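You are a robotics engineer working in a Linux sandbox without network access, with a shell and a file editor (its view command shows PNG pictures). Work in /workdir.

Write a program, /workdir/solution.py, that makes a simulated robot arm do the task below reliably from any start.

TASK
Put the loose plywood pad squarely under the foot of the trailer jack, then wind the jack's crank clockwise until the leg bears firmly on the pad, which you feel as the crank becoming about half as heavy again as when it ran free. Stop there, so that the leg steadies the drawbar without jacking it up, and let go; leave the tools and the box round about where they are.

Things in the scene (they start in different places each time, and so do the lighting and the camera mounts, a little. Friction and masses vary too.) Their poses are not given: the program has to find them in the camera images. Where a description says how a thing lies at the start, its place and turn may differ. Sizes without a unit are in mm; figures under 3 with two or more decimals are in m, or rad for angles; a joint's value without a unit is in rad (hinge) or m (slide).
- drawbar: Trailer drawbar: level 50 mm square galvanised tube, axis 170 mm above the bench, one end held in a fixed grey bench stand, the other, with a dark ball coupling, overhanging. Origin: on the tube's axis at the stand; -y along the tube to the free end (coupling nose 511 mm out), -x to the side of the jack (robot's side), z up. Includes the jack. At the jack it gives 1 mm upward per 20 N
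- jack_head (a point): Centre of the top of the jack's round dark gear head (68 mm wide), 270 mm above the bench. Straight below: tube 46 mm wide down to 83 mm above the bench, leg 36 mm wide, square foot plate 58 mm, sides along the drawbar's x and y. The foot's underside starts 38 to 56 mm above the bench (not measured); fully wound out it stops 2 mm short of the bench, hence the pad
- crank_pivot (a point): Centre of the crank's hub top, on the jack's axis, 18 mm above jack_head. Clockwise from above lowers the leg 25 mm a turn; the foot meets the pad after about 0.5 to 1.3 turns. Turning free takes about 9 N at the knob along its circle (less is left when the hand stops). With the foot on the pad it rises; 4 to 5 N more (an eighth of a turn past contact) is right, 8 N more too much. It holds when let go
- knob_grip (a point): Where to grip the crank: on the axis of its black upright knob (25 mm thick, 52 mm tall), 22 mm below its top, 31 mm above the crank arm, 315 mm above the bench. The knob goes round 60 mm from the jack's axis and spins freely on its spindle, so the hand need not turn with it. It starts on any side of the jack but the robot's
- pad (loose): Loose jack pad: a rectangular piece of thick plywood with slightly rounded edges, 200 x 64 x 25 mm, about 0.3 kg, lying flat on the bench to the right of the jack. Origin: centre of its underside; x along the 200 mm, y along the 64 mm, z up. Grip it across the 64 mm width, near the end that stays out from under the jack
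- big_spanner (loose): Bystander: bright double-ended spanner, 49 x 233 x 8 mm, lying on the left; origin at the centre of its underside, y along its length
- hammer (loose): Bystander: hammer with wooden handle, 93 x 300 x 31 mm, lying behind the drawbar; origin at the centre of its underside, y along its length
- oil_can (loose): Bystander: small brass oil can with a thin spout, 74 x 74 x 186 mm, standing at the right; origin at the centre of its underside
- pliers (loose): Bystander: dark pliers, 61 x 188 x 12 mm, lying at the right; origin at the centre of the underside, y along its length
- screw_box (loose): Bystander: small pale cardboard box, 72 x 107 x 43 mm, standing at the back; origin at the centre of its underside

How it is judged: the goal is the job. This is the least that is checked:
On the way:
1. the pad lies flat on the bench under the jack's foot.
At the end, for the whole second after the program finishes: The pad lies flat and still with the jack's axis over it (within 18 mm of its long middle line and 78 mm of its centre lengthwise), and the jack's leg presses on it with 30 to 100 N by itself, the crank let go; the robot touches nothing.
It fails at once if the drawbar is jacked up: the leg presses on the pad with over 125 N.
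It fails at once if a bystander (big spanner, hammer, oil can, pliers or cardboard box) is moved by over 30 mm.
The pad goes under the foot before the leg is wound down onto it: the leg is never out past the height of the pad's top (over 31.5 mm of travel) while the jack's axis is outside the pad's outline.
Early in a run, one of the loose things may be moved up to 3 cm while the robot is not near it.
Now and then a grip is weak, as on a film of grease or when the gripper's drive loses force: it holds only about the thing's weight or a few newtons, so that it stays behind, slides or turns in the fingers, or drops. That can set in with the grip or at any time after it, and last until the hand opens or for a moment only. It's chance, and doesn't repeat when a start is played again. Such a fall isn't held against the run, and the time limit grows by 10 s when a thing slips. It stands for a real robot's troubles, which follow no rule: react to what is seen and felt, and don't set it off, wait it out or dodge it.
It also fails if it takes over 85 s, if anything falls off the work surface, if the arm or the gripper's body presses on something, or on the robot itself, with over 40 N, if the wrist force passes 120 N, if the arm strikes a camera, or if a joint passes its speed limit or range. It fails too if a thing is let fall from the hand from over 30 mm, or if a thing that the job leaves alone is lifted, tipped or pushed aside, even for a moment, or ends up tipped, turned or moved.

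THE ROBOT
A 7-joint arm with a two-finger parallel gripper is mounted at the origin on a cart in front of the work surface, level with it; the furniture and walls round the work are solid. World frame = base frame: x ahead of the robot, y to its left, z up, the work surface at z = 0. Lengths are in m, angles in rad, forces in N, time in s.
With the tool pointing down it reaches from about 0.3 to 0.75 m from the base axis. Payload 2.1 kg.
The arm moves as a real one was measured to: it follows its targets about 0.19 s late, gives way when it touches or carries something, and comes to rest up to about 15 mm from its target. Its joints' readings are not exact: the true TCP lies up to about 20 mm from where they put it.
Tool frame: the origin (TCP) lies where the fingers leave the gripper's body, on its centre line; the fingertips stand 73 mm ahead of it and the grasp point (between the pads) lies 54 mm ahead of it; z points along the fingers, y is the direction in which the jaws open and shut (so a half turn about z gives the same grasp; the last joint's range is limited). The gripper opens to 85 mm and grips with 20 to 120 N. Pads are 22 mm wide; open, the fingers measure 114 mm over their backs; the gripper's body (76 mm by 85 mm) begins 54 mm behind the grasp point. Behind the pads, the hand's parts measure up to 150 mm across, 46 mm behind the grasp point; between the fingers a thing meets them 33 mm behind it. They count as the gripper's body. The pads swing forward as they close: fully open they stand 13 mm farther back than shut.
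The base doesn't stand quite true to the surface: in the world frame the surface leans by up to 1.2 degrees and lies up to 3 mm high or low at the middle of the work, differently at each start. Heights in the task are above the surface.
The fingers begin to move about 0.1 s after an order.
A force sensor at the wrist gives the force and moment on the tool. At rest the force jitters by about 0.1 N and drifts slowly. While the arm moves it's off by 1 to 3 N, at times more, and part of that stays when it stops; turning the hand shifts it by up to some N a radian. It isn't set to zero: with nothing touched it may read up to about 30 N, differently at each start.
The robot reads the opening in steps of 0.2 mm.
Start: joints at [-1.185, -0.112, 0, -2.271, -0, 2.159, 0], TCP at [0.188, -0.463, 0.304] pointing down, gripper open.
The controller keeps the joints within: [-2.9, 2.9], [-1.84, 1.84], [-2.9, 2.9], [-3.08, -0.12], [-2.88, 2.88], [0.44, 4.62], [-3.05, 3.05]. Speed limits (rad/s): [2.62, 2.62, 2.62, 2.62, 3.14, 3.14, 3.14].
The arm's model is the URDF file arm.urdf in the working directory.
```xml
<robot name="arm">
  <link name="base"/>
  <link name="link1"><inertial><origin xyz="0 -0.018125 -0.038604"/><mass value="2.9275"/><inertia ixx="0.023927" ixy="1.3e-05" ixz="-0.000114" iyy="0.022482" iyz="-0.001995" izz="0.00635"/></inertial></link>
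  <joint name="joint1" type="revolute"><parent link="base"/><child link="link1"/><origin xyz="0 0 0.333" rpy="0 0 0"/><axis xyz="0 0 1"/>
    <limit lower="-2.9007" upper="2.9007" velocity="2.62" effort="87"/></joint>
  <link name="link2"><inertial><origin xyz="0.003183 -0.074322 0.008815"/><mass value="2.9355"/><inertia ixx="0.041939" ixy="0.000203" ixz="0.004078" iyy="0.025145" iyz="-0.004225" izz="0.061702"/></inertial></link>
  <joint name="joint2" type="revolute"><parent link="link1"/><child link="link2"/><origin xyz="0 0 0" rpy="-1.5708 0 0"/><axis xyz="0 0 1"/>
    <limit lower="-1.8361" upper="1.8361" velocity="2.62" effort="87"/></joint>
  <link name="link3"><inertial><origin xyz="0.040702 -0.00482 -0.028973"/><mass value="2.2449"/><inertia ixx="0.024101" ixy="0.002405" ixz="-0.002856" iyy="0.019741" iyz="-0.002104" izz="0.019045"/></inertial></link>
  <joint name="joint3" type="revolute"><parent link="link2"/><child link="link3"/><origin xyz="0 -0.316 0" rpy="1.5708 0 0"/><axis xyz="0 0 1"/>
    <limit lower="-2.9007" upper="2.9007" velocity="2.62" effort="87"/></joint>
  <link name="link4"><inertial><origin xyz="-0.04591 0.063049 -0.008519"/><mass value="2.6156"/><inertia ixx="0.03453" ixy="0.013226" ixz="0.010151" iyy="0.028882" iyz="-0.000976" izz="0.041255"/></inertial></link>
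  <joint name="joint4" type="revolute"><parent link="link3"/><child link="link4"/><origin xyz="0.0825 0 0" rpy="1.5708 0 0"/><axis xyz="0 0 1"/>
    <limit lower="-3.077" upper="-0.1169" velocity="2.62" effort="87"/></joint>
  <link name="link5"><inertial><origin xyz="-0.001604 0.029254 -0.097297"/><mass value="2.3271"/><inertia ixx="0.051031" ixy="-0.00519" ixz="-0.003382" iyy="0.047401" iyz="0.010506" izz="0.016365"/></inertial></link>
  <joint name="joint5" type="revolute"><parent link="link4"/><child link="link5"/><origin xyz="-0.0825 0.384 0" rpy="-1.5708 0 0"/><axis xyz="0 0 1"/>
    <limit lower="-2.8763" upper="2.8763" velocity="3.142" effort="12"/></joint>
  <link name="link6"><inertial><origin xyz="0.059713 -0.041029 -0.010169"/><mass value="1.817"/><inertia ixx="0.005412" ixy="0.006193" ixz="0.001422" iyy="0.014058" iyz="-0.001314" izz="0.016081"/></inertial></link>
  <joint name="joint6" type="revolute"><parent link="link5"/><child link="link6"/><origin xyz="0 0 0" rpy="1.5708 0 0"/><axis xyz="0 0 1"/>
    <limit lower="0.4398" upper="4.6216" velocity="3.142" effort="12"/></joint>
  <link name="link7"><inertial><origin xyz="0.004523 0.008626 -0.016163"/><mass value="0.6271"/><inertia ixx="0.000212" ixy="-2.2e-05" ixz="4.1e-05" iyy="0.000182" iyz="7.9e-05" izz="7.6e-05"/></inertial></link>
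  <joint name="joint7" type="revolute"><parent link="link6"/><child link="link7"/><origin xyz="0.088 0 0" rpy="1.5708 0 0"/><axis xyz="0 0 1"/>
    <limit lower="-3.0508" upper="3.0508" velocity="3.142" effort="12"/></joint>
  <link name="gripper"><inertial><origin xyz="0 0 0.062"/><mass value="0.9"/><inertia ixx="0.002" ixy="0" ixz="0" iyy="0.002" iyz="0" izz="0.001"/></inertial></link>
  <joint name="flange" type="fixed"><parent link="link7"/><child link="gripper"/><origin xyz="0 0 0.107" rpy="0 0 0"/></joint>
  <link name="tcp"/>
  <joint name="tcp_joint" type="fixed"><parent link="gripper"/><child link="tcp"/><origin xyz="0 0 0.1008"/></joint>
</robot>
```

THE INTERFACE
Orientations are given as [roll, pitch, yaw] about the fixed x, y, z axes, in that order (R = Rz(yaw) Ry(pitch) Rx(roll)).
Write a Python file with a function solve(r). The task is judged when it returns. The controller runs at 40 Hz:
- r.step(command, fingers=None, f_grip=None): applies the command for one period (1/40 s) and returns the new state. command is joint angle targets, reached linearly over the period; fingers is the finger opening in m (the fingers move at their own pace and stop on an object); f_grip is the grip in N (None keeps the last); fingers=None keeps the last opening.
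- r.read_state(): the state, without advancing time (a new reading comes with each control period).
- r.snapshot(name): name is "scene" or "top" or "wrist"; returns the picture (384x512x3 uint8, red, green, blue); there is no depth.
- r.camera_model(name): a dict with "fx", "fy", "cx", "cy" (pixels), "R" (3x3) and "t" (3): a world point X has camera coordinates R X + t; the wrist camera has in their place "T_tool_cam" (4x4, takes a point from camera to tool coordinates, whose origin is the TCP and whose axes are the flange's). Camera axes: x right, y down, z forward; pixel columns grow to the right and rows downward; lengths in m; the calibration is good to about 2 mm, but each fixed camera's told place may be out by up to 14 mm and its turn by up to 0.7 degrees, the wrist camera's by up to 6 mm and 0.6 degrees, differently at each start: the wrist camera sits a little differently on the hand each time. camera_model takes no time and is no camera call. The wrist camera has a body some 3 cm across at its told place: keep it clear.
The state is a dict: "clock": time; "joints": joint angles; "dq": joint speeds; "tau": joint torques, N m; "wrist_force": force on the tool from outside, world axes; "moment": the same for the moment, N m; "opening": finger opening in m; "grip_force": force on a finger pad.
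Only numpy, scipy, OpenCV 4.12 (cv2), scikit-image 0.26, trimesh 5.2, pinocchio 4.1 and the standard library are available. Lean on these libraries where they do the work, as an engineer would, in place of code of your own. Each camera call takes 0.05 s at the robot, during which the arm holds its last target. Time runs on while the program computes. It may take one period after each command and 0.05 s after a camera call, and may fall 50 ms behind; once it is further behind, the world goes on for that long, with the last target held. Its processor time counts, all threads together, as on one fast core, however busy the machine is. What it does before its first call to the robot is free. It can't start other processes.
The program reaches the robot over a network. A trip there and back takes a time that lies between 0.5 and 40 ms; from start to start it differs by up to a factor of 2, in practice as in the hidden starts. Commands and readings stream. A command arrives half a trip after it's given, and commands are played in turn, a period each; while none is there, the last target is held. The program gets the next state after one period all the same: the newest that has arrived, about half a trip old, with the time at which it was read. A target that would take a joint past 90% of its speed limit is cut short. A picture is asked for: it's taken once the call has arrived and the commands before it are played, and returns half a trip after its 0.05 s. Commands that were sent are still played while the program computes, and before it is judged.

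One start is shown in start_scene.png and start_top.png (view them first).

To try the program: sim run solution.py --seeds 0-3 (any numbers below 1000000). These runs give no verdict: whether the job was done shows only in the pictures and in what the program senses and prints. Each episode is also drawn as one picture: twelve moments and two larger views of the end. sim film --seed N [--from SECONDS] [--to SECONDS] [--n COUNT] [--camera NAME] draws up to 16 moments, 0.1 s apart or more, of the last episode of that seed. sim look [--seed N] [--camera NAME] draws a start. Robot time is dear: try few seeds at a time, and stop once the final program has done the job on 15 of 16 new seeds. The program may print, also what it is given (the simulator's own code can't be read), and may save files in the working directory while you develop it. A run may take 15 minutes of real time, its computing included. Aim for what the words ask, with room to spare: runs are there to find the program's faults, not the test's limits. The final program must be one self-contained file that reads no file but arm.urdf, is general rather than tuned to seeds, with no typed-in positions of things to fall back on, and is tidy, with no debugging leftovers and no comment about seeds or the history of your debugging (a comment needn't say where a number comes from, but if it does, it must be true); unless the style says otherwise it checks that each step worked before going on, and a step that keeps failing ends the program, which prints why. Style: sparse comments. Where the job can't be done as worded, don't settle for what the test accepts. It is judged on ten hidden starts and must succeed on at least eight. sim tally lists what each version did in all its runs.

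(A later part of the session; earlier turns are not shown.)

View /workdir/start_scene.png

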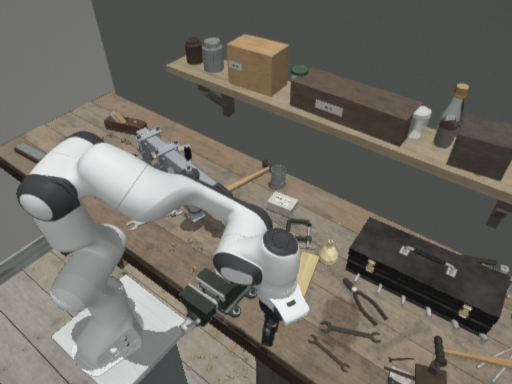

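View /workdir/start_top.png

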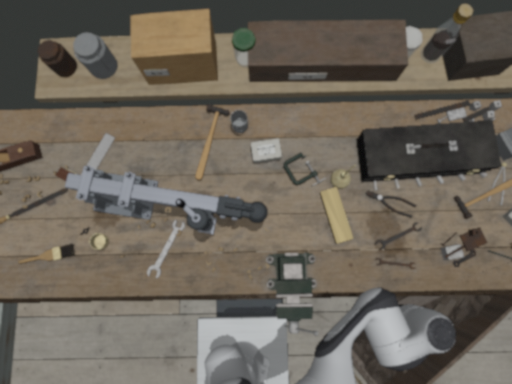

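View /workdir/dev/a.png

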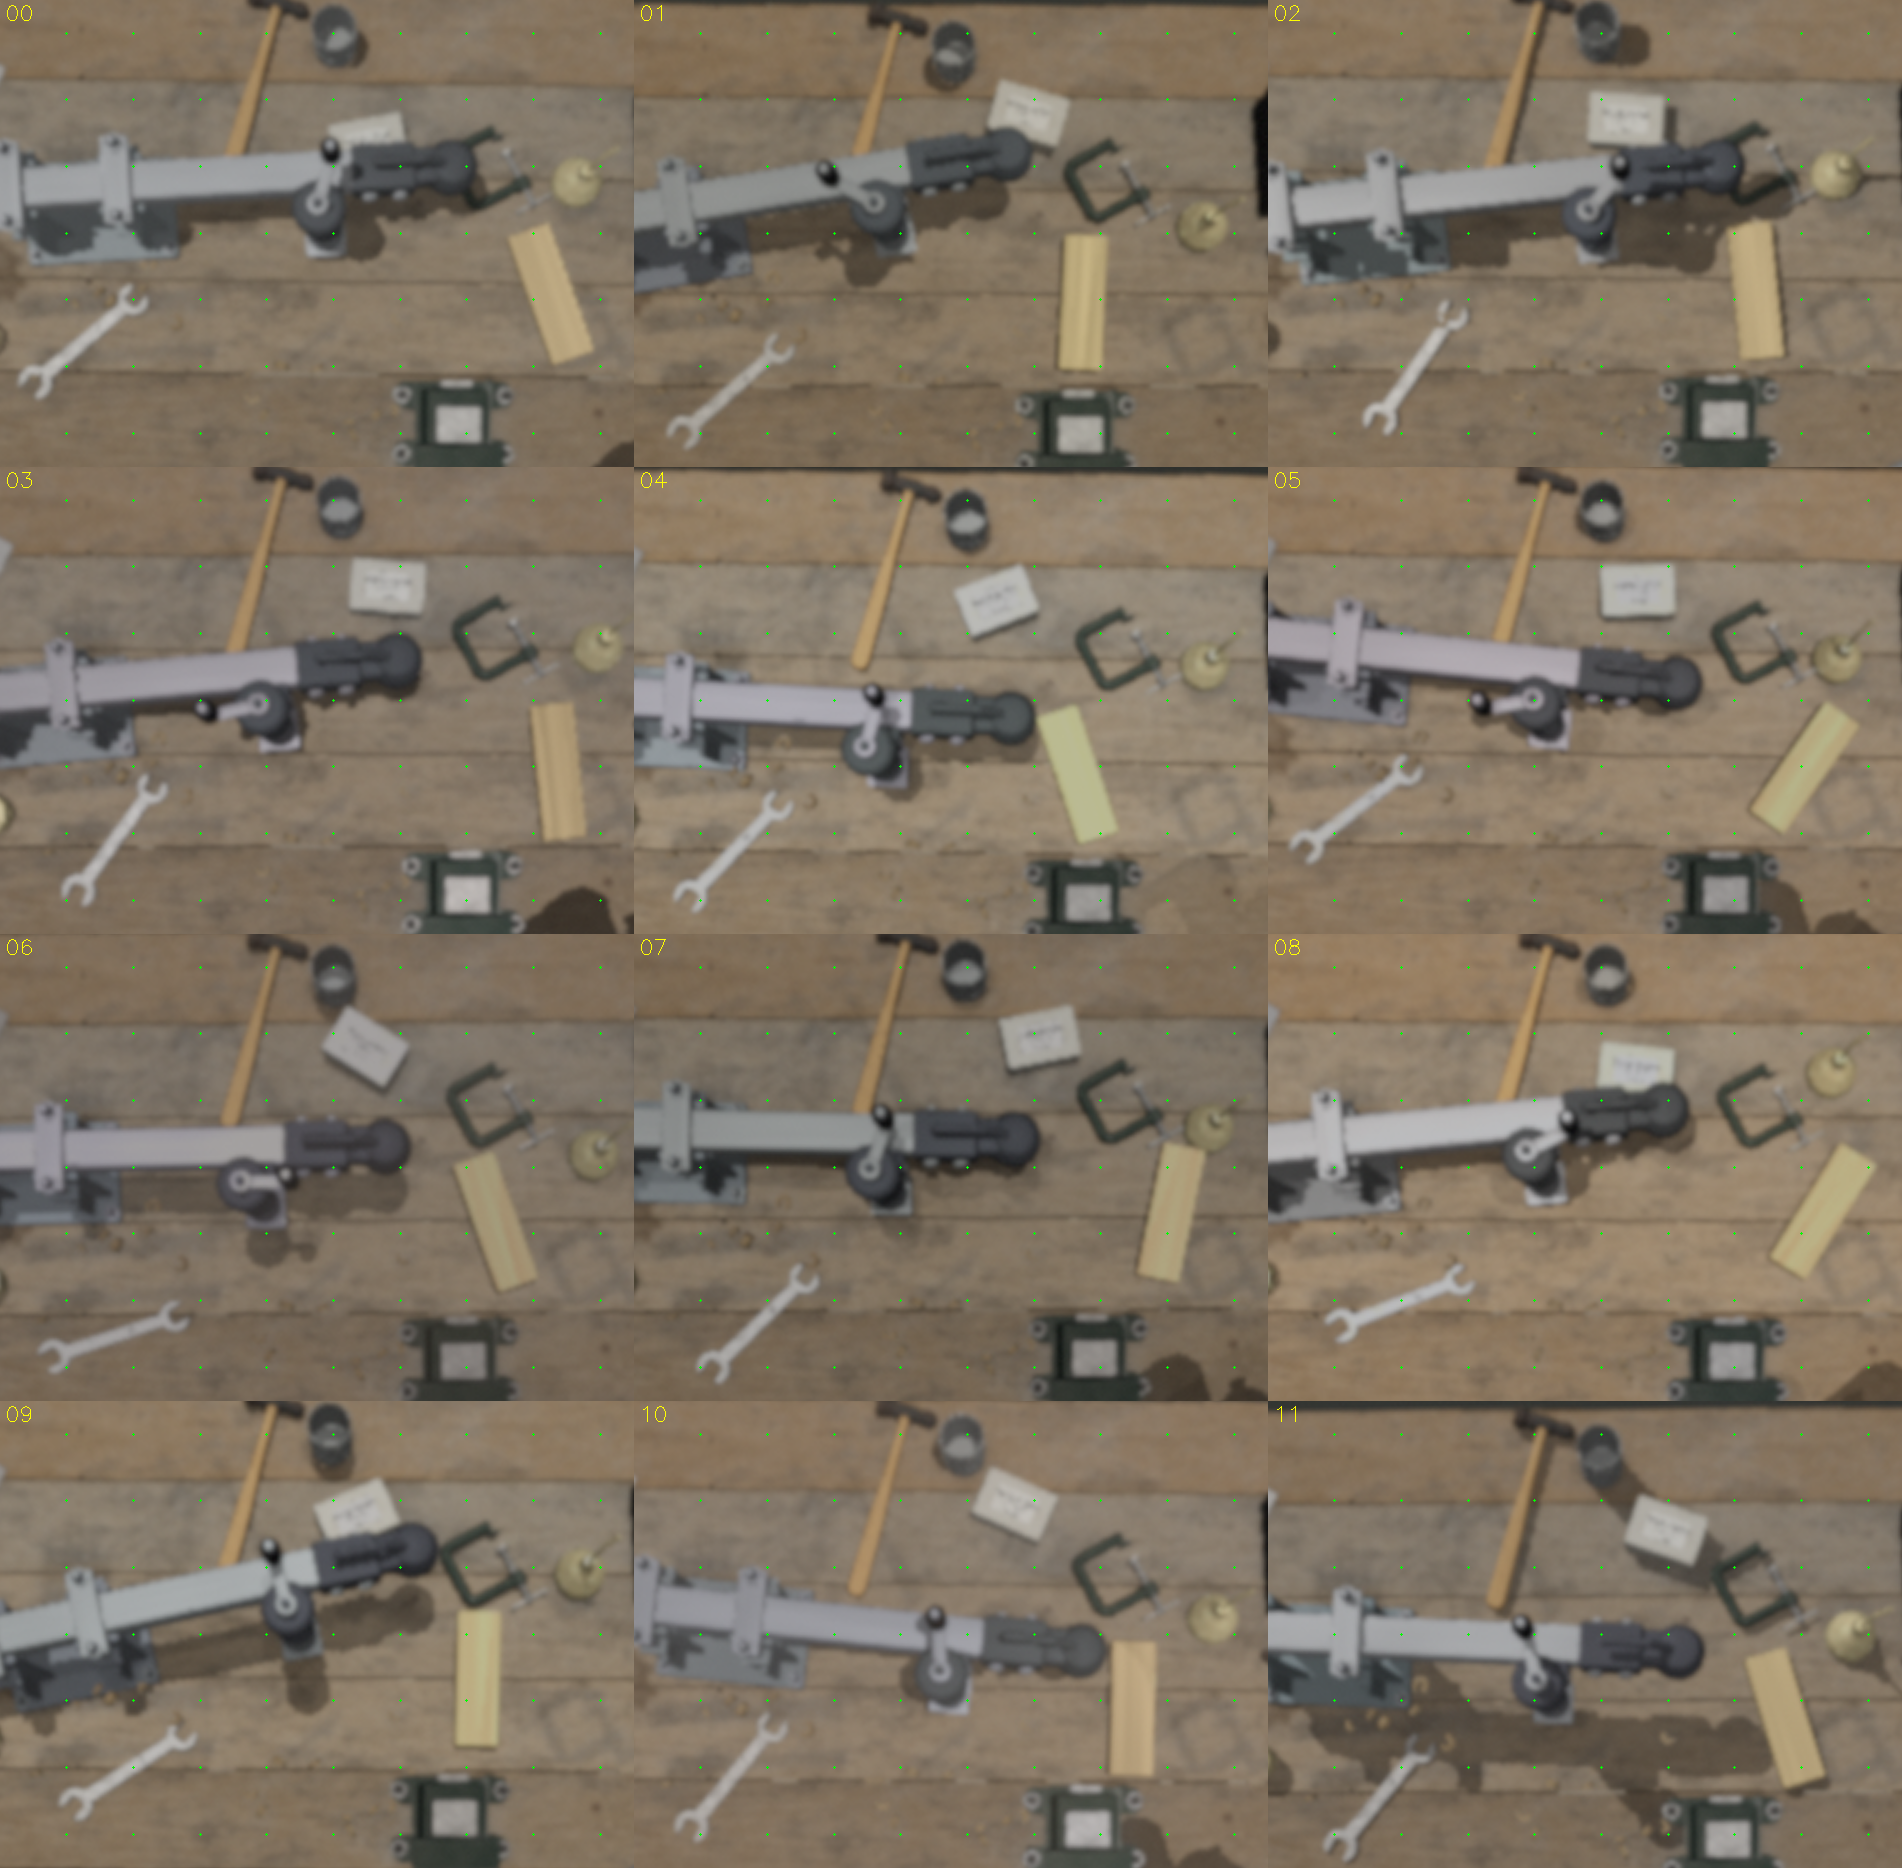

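```bash
cd /workdir; cat > dev/ex1.py <<'E'
import numpy as np, pickle, pinocchio as pin
from scipy.spatial.transform import Rotation as Rot, Slerp
m=pin.buildModelFromUrdf("/workdir/arm.urdf");dd=m.createData();F=m.getFrameId("tcp")
def fk(q):
    pin.framesForwardKinematics(m,dd,q);return dd.oMf[F].homogeneous.copy()
def ik(T,q):
    q=q.copy()
    for _ in range(5):
        C=fk(q);e=np.r_[T[:3,3]-C[:3,3],pin.log3(T[:3,:3]@C[:3,:3].T)]
        J=pin.computeFrameJacobian(m,dd,q,F,pin.LOCAL_WORLD_ALIGNED)
        J=np.vstack([J,[0,0,.3,0,0,0,0]]);e=np.r_[e,-.3*q[2]]
        q+=np.linalg.solve(J.T@J+1e-6*np.eye(7),J.T@e)
    return q
def pose(p,yaw=0,tilt=0):
    T=np.eye(4);T[:3,:3]=Rot.from_euler("ZYX",[yaw,-tilt,np.pi]).as_matrix();T[:3,3]=p;return T
def solve(r):
    s=r.read_state();q=s["joints"].copy();log=[];pics=[]
    def go(T,dur,wait=1.0):
        nonlocal q,s
        A=fk(q);w=pin.log3(A[:3,:3].T@T[:3,:3]);n=int(dur*40)
        for i in range(1,n+1+int(wait*40)):
            u=min(1,i/n);u=u**3*(10-15*u+6*u*u);B=np.eye(4);B[:3,:3]=A[:3,:3]@pin.exp3(w*u);B[:3,3]=A[:3,3]+u*(T[:3,3]-A[:3,3])
            q=ik(B,q);s=r.step(q);log.append((q.copy(),s))
        pics.append(dict(wrist=r.snapshot("wrist"),scene=r.snapshot("scene"),top=r.snapshot("top"),q=s["joints"]))
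        print(np.round((fk(s["joints"])[:3,3]-T[:3,3])*1e3,1),np.round(s["joints"]-q,4),np.round(s["wrist_force"],1))
    ms={c:r.camera_model(c) for c in("top","scene","wrist")}
    go(pose([.42,-.3,.33]),2)
    go(pose([.36,-.17,.33]),1.2)
    go(pose([.32,.04,.30],0,.2),1.8)
    go(pose([.33,.04,.17],-.08,.45),1.5)
    go(pose([.34,.04,.45],0,.2),1.8)
    go(pose([.50,.03,.48],0,0),1.5)
    go(pose([.56,.03,.46],0,0),1)
    pickle.dump(dict(log=log,pics=pics,ms=ms),open("/workdir/dev/ex1.pkl","wb"))
E
sim run dev/ex1.py --seeds 10; python - <<'E'
import pickle,cv2,numpy as np
d=pickle.load(open("/workdir/dev/ex1.pkl","rb"))
ims=[p["wrist"] for p in d["pics"]]+[d["pics"][5]["scene"],d["pics"][3]["scene"]]
ims=[cv2.resize(i[...,::-1],None,fx=1.33,fy=1.33,interpolation=cv2.INTER_CUBIC) for i in ims]
cv2.imwrite("/workdir/dev/a.png",np.vstack([np.hstack(ims[i:i+3]) for i in(0,3,6)]))
E
```

View /workdir/dev/a.png

```text
seed 10: ran (20.57 s)
  peaks (forces smoothed over 0.04 s; joint_speed as a share of its limit): {'wrist_N': 5.2, 'joint_speed': 0.73}
  printed:
    [-0.8  2.1 -4.8] [-0.0053 -0.008   0.0078 -0.025   0.      0.0303  0.0172] [ 5.1 25.2 15.1]
    [ 3.8 -2.2 -3.8] [-0.0078  0.0183  0.0078  0.005  -0.      0.0136 -0.0099] [ 5.1 25.1 15. ]
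    [-0.3  0.3 -2.8] [-0.0093  0.0228  0.0078  0.0142  0.0188 -0.0204 -0.0185] [ 5.1 25.  15. ]
    [-3.5  0.2 -3.9] [ 0.0144 -0.0035  0.0032 -0.0095  0.0265 -0.0258 -0.0154] [ 5.3 25.1 15. ]
    [ 1.2 -1.8 -6.7] [-0.     -0.0049  0.0032 -0.0233 -0.0184  0.028   0.0212] [ 5.3 25.1 15.1]
    [ 0.7  1.2 -6.3] [ 0.0102 -0.0056 -0.0004 -0.0244 -0.0199  0.029   0.0238] [ 5.1 25.  14.8]
    [-3.6  1.  -5.2] [ 0.0093 -0.0053 -0.0004 -0.0174 -0.0199  0.0019  0.0232] [ 5.  25.1 14.8]
seed 10 drawn, picture: /workdir/pics/film_15_10.png
1 run
```

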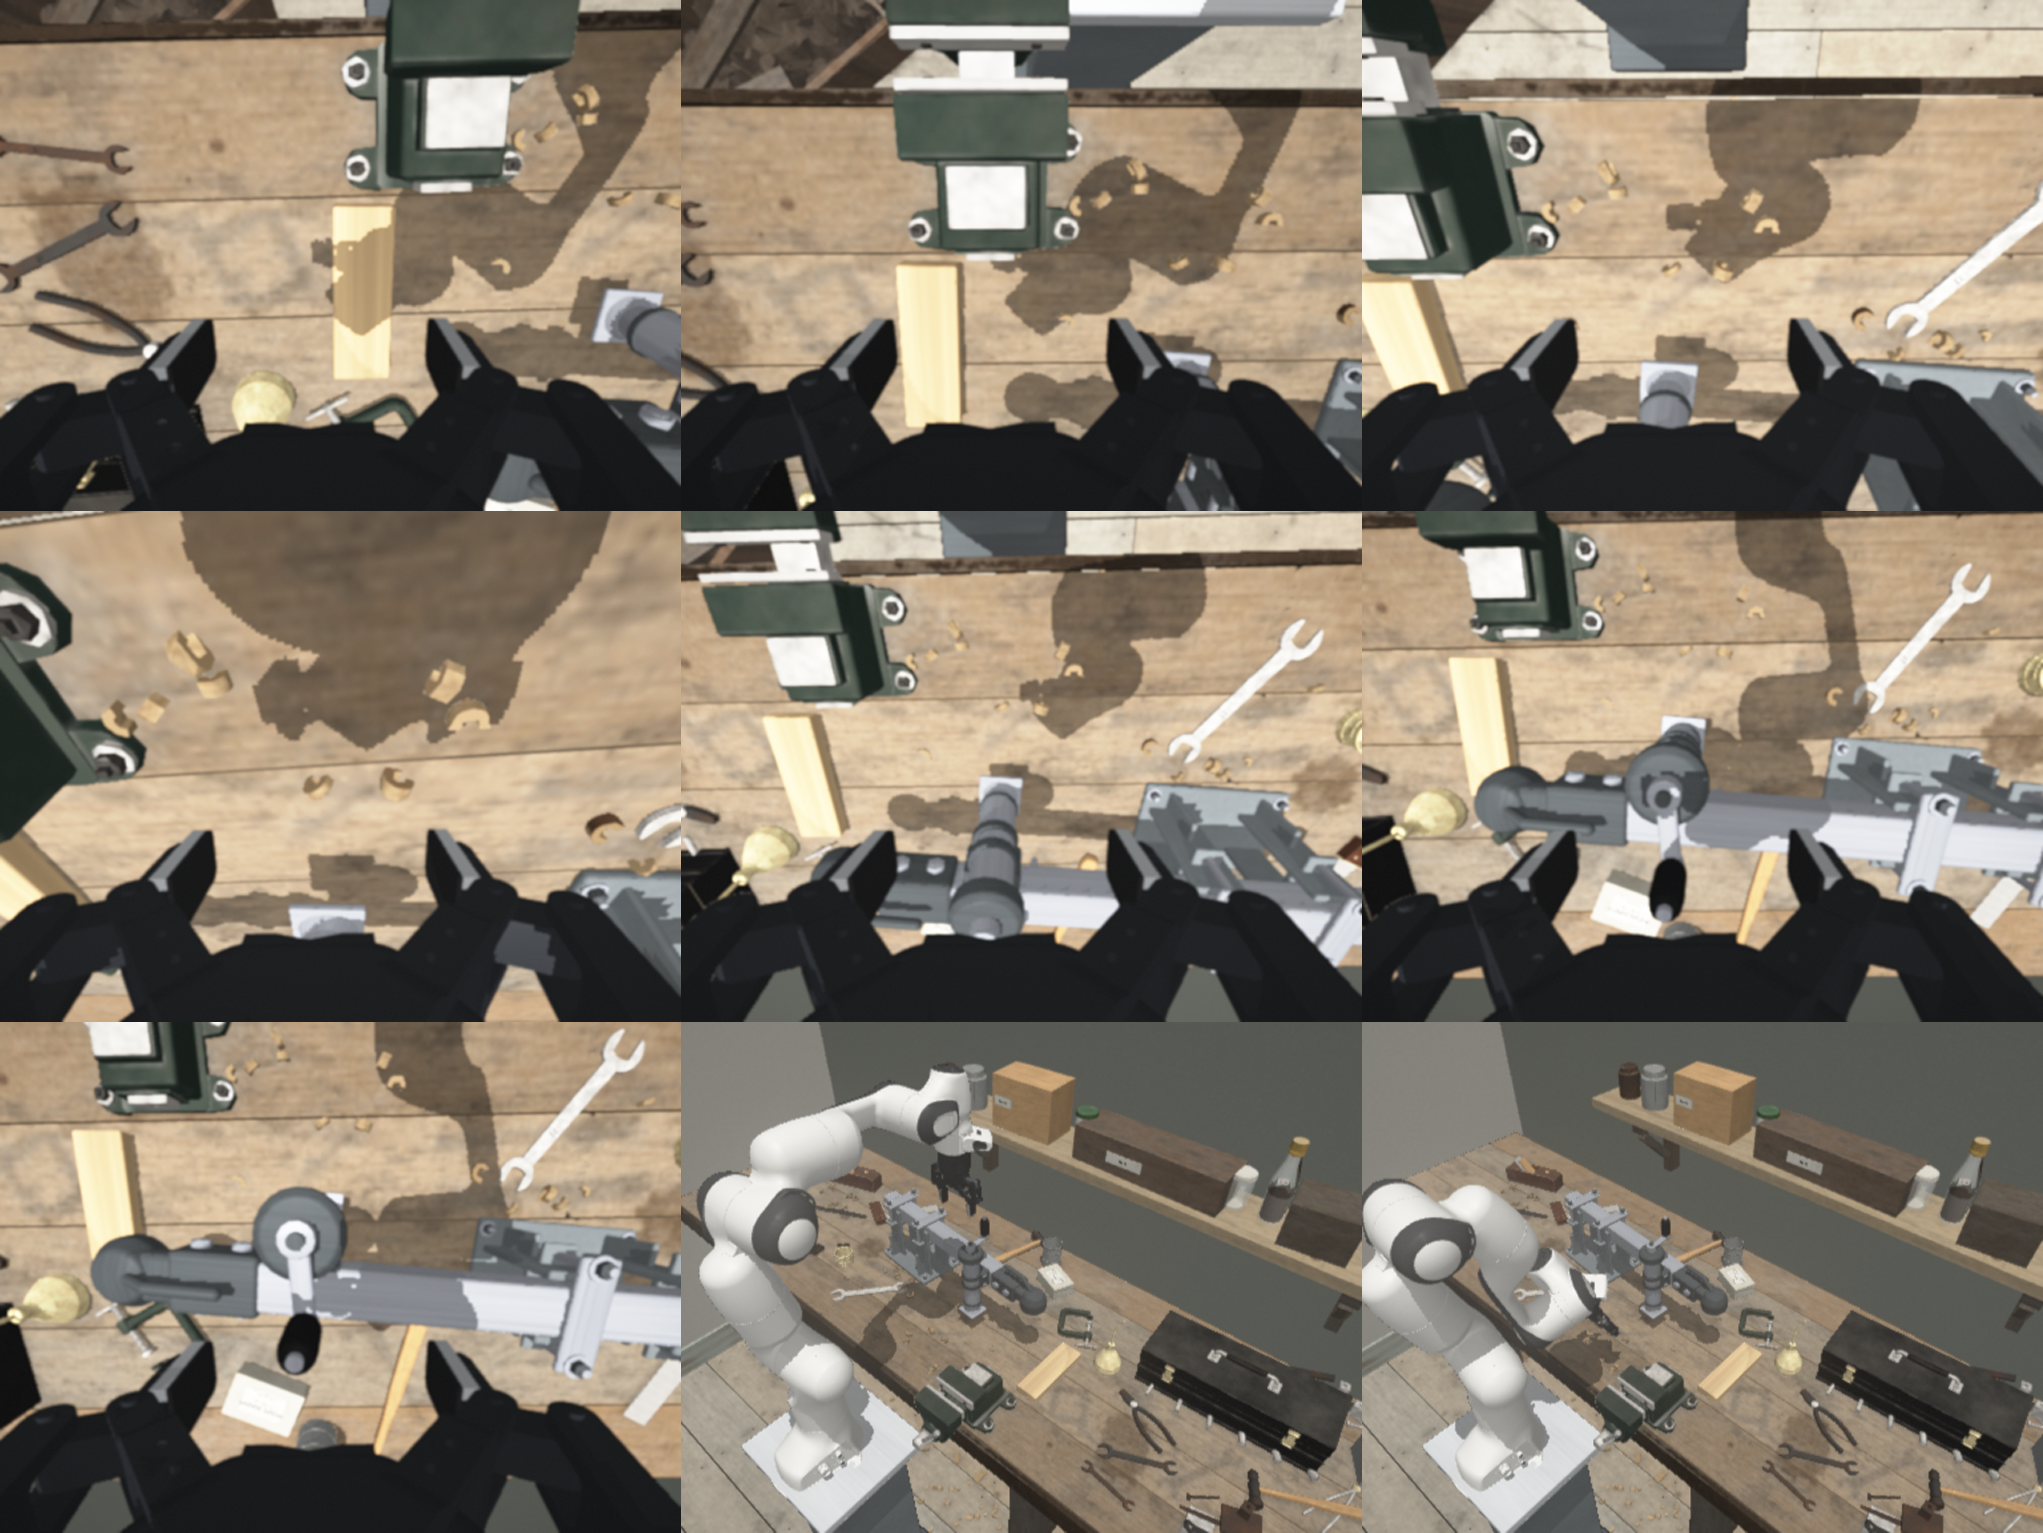

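```bash
cd /workdir; python -c "import matplotlib; print(matplotlib.__version__)"; cat > dev/plot.py <<'E'
import cv2,numpy as np
COL=[(200,0,0),(0,140,0),(0,0,220),(180,0,180),(0,150,200),(120,120,0),(0,0,0),(130,130,130)]
def panel(x,ys,title="",w=1500,h=260,ylim=None):
    im=np.full((h,w,3),255,np.uint8);ys=np.asarray(ys,float);ys=ys[:,None] if ys.ndim==1 else ys
    x=np.asarray(x,float);lo,hi=ylim or (np.nanmin(ys),np.nanmax(ys));hi=max(hi,lo+1e-9)
    X=lambda v:(60+(v-x.min())/(np.ptp(x)+1e-9)*(w-70));Y=lambda v:(h-18-(v-lo)/(hi-lo)*(h-36))
    def ticks(a,b,n):
        s=10**np.floor(np.log10((b-a)/n));s*=min([1,2,5,10],key=lambda k:abs(k*s-(b-a)/n));return np.arange(np.ceil(a/s)*s,b,s)
    for v in ticks(lo,hi,7): cv2.line(im,(60,int(Y(v))),(w,int(Y(v))),(225,)*3);cv2.putText(im,"%.4g"%round(v,6),(2,int(Y(v))+4),0,.4,(0,0,0))
    for v in ticks(x.min(),x.max(),16): cv2.line(im,(int(X(v)),0),(int(X(v)),h-18),(225,)*3);cv2.putText(im,"%.4g"%v,(int(X(v))-8,h-4),0,.4,(0,0,0))
    for i in range(ys.shape[1]):
        k=np.isfinite(ys[:,i]);cv2.polylines(im,[np.c_[X(x[k]),Y(ys[k,i])].astype(np.int32)],False,COL[i%8],1,cv2.LINE_AA)
    cv2.putText(im,title,(70,14),0,.5,(0,0,0));return im
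E
cat > dev/an1.py <<'E'
import sys;sys.path.insert(0,"dev")
from ex1 import *;from plot import *
d=pickle.load(open("dev/ex1.pkl","rb"));L=d["log"]
t=np.array([s["clock"] for q,s in L]);qc=np.array([q for q,s in L]);q=np.array([s["joints"] for q,s in L]);f=np.array([s["wrist_force"] for q,s in L]);mo=np.array([s["moment"] for q,s in L])
qd=np.array([np.interp(t-.19,t,qc[:,j]) for j in range(7)]).T
pe=np.array([fk(a)[:3,3]-fk(b)[:3,3] for a,b in zip(q,qd)])
cv2.imwrite("dev/a.png",np.vstack([panel(t,qc,"q"),panel(t,q-qd,"err vs delayed"),panel(t,pe*1e3,"pe"),panel(t,f-f[0],"f"),panel(t,mo-mo[0],"m")]))
M=d["ms"]["wrist"]
def ray(i,u,v):
    T=fk(d["pics"][i]["q"])@M["T_tool_cam"];u=(u-681*(i%3))/1.33;v=(v-511*(i//3))/1.33
    r=T[:3,:3]@[(u-M["cx"])/M["fx"],(v-M["cy"])/M["fy"],1];return T[:3,3],r/np.linalg.norm(r)
def tri(*o):
    A=0;b=0
    for i,u,v in o:
        c,r=ray(i,u,v);P=np.eye(3)-np.outer(r,r);A=A+P;b=b+P@c
    return np.linalg.solve(A,b).round(4)
print("anvil",tri((0,425,148),(1,945,229),(4,783,686),(5,1478,597)))
print("vice rear",tri((0,402,181),(1,941,250),(4,789,702)))
print("jaw",tri((1,1067,78),(4,829,573)))
print("bolt",tri((1,1067,230),(2,1543,238),(3,115,765),(4,905,681),(5,1591,621)))
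print("pad",tri((0,333,207),(1,897,265),(4,763,716),(5,1449,658),(6,72,1131)),tri((0,394,207),(1,959,265),(4,809,716),(5,1502,658),(6,126,1131)))
print("foot",tri((0,604,289),(2,1642,364),(3,290,908),(4,980,779),(5,1663,717)),tri((0,662,293),(2,1697,365),(3,365,908),(4,1021,780),(5,1707,718)))
print("hub",tri((4,985,926),(5,1666,797),(6,295,1238)),"knob",tri((5,1664,912),(6,295,1361)))
print("ball",tri((5,1510,802),(6,128,1270)),"tube",tri((5,1626,841),(6,258,1316)))
M=d["ms"]
def r2(c,u,v):
    m=M[c];r=m["R"].T@[(u-m["cx"])/m["fx"],(v-m["cy"])/m["fy"],1];return -m["R"].T@m["t"],r/np.linalg.norm(r)
z=lambda im,x0,y0,w,h,s:cv2.resize(im[y0:y0+h,x0:x0+w,::-1],None,fx=s,fy=s,interpolation=cv2.INTER_CUBIC)
P=d["pics"]
cv2.imwrite("dev/b.png",np.vstack([np.hstack([z(P[5]["wrist"],60,130,280,200,3),z(P[6]["wrist"],40,100,280,200,3)]),np.hstack([z(P[4]["wrist"],170,180,140,150,6),z(P[5]["scene"],160,110,140,150,6)])]))
E
python dev/an1.py
```

View /workdir/dev/a.png

View /workdir/dev/b.png

```text
anvil [ 0.3547 -0.2276  0.1015]
vice rear [ 0.3787 -0.24    0.0838]
jaw [ 0.2477 -0.1365  0.1272]
bolt [ 0.3762 -0.1171  0.0184]
pad [ 0.4132 -0.3042  0.0437] [ 0.4142 -0.2413  0.0372]
foot [ 0.5015 -0.0195  0.0548] [0.5036 0.0395 0.0553]
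hub [0.5265 0.0048 0.2862] knob [0.5794 0.0093 0.3543]
ball [ 0.5648 -0.1646  0.206 ] tube [ 0.6173 -0.0525  0.189 ]
Traceback (most recent call last):
  File "<string>", line 1, in <module>
    import matplotlib; print(matplotlib.__version__)
    ^^^^^^^^^^^^^^^^^
ModuleNotFoundError: No module named 'matplotlib'
```

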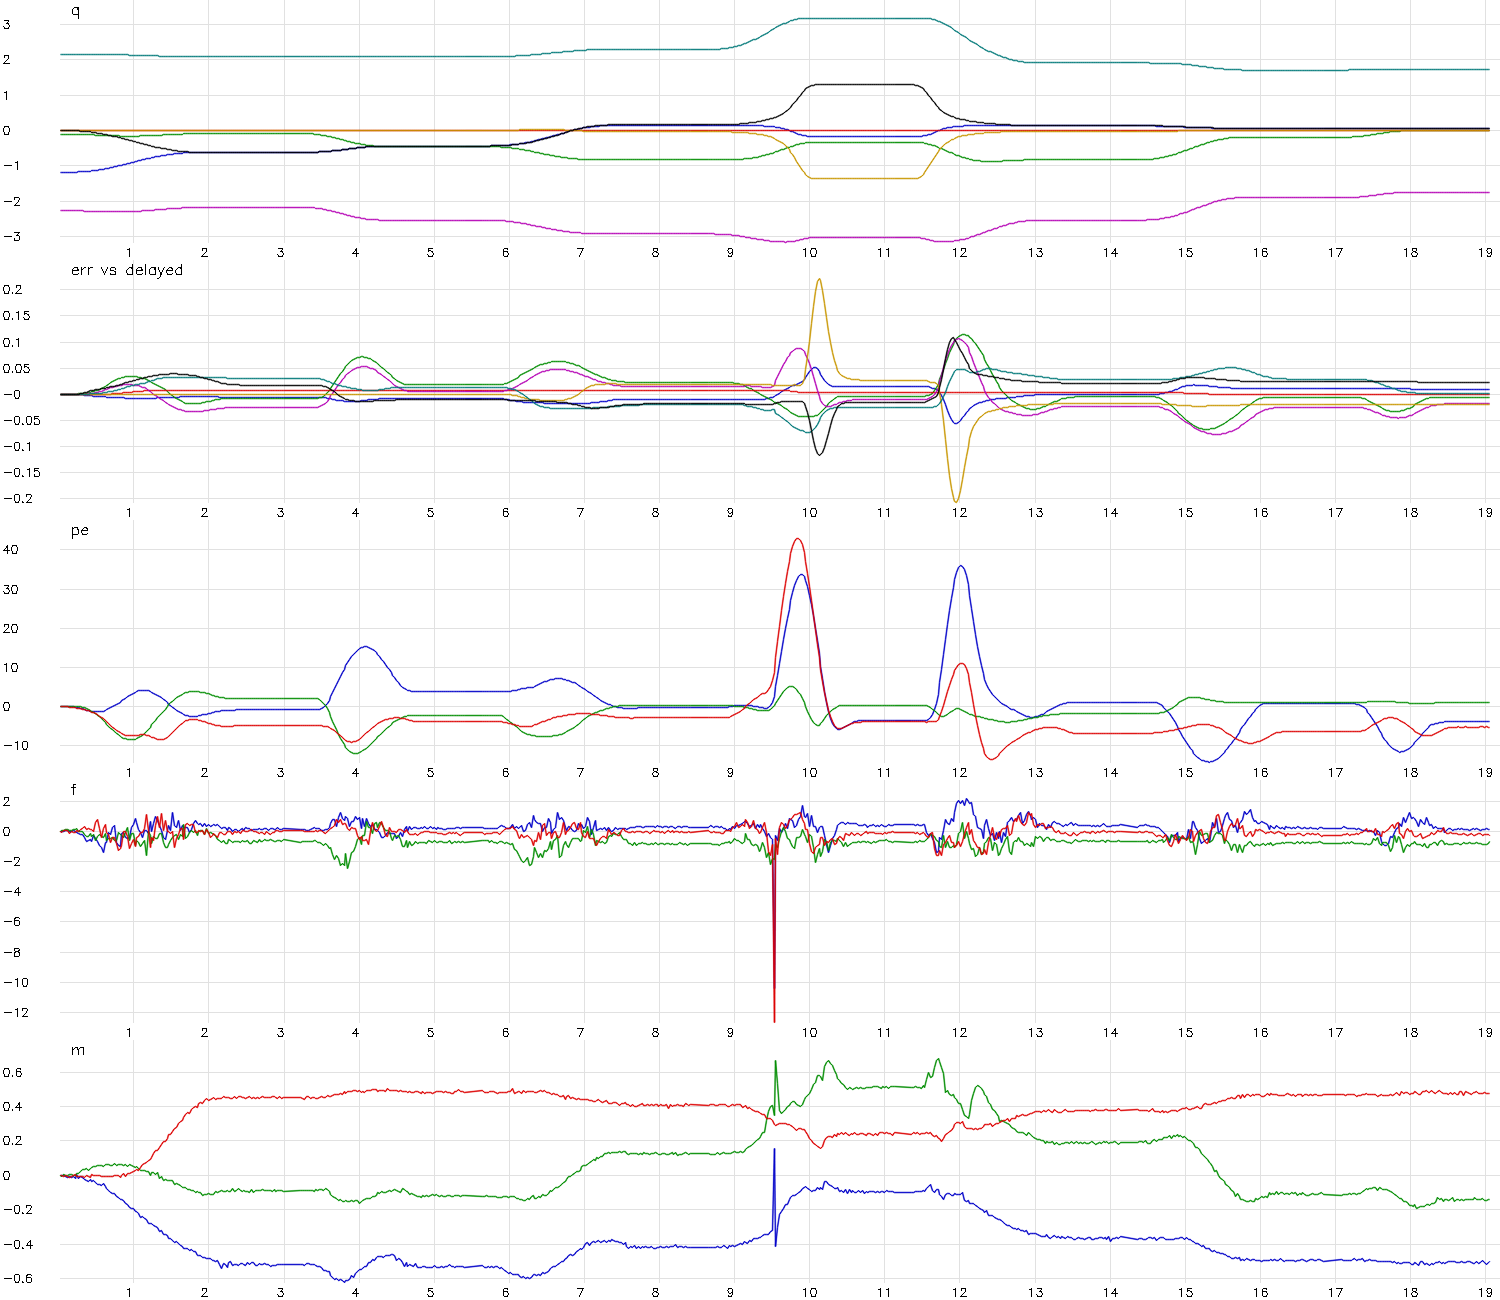

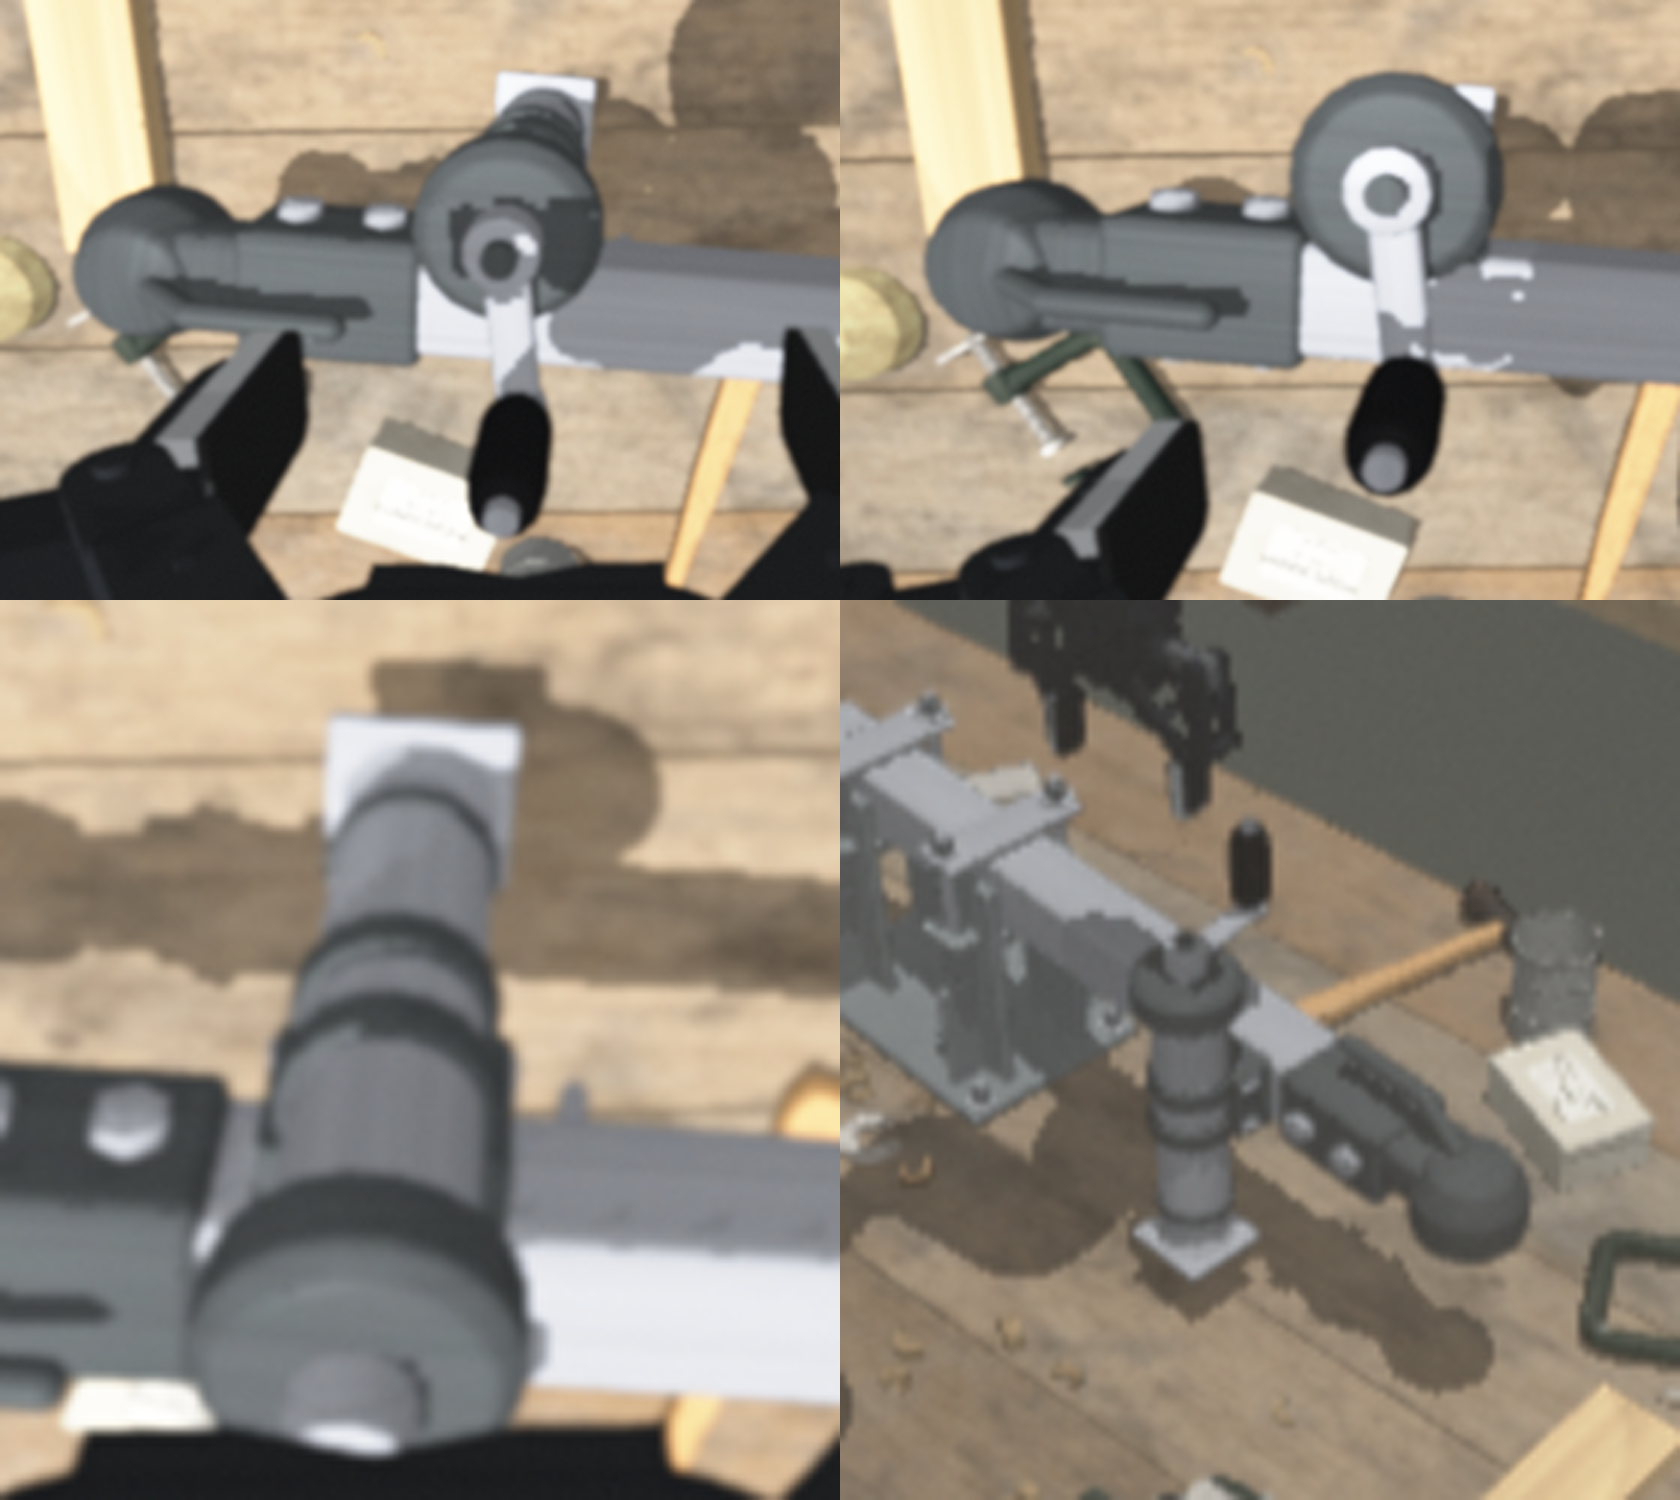

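```bash
cd /workdir; cat > dev/an2.py <<'E'
import sys;sys.path.insert(0,"dev")
from ex1 import *;from plot import *
np.set_printoptions(precision=3,suppress=True,linewidth=160)
d=pickle.load(open("dev/ex1.pkl","rb"));L=d["log"]
t=np.array([s["clock"] for q,s in L]);qc=np.array([q for q,s in L]);G=lambda k:np.array([s[k] for q,s in L])
q,dq,tau=G("joints"),G("dq"),G("tau")
print(np.unique(np.diff(t).round(3),return_counts=True))
ok=(t<9.2)|(t>12.3)
g=np.array([pin.computeGeneralizedGravity(m,dd,a).copy() for a in q])
ddq=np.gradient(dq,t,axis=0)
inv=np.array([pin.rnea(m,dd,a,b,c).copy() for a,b,c in zip(q,dq,ddq)])
J=np.array([pin.computeFrameJacobian(m,dd,a,F,pin.LOCAL_WORLD_ALIGNED).copy() for a in q])
for lag in(0,.025,.05,.075,.1,.125):
    qd=np.array([np.interp(t-lag,t,qc[:,j]) for j in range(7)]).T;e=qd-q
    cols=[]
    for j in range(7):
        for v in(e,-dq):
            c=np.zeros_like(e);c[:,j]=v[:,j];cols.append(c)
    for v in(e,-dq):
        for sl in(slice(0,3),slice(3,6)): cols.append(np.einsum("nij,nik,nk->nj",J[:,sl],J[:,sl],v))
    for j in range(7):
        c=np.zeros_like(e);c[:,j]=1;cols.append(c)
    A=np.stack([c[ok].ravel() for c in cols],1);b=(tau-g)[ok].ravel()
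    x=np.linalg.lstsq(A,b,rcond=None)[0];print(lag,np.std(A@x-b),"K",x[0:14:2],"D",x[1:14:2],x[14:18])
cv2.imwrite("dev/a.png",np.vstack([panel(t,np.c_[(tau-g)[:,j],(inv-g)[:,j],dq[:,j]*3,(qc-q)[:,j]*20],"tau-g, inertial, dq*3, e*20 j%d"%(j+1),h=200,ylim=(-4,4)) for j in range(7)]))
E
python dev/an2.py; for s in $(seq 4 23); do sim look --seed $s --camera wrist; done | tail -2; ls pics
```

View /workdir/dev/a.png

```text
(array([0.025, 0.233, 0.242]), array([705,   4,   2]))
0 0.2445740697934664 K [ 39.581  27.111 -20.636  15.836  37.038  24.035  11.486] D [  7.875   6.053 -34.026   4.331   5.71    3.889   2.289] [185.149   5.726  26.433   1.006]
0.025 0.20882547104554558 K [ 48.036  30.801 -17.597  19.235  37.338  25.286  12.324] D [  8.682   6.583 -31.475   5.07    5.343   3.62    2.261] [222.232   7.024  28.045   1.09 ]
0.05 0.17634213935784204 K [ 56.405  35.081 -13.682  22.519  37.461  26.247  12.724] D [  9.063   7.101 -29.5     5.655   4.909   3.223   2.11 ] [268.299   8.374  29.223   1.107]
0.075 0.16245489196981167 K [63.227 40.141 -8.749 24.789 37.674 27.202 12.84 ] D [  8.794   7.586 -29.212   5.885   4.466   2.76    1.884] [319.781   9.305  28.979   0.987]
0.1 0.18340209154465775 K [67.053 46.013 -3.314 25.041 38.284 28.512 12.987] D [  7.787   7.955 -31.526   5.59    4.058   2.289   1.636] [367.345   9.251  26.119   0.695]
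0.125 0.23268263784503623 K [67.478 51.974  1.294 22.924 39.346 30.232 13.391] D [  6.194   8.003 -36.428   4.788   3.66    1.811   1.386] [399.857   8.045  20.183   0.294]
picture: /workdir/pics/look_31.png
picture: /workdir/pics/look_32.png
film_15_10.png
look_1.png
look_10.png
look_11.png
look_12.png
look_13.png
look_14.png
look_15.png
look_16.png
look_17.png
look_18.png
look_19.png
look_2.png
look_20.png
look_21.png
look_22.png
look_23.png
look_24.png
look_25.png
look_26.png
look_27.png
look_28.png
look_29.png
look_3.png
look_30.png
look_31.png
look_32.png
look_4.png
look_5.png
look_6.png
look_7.png
look_8.png
look_9.png
```

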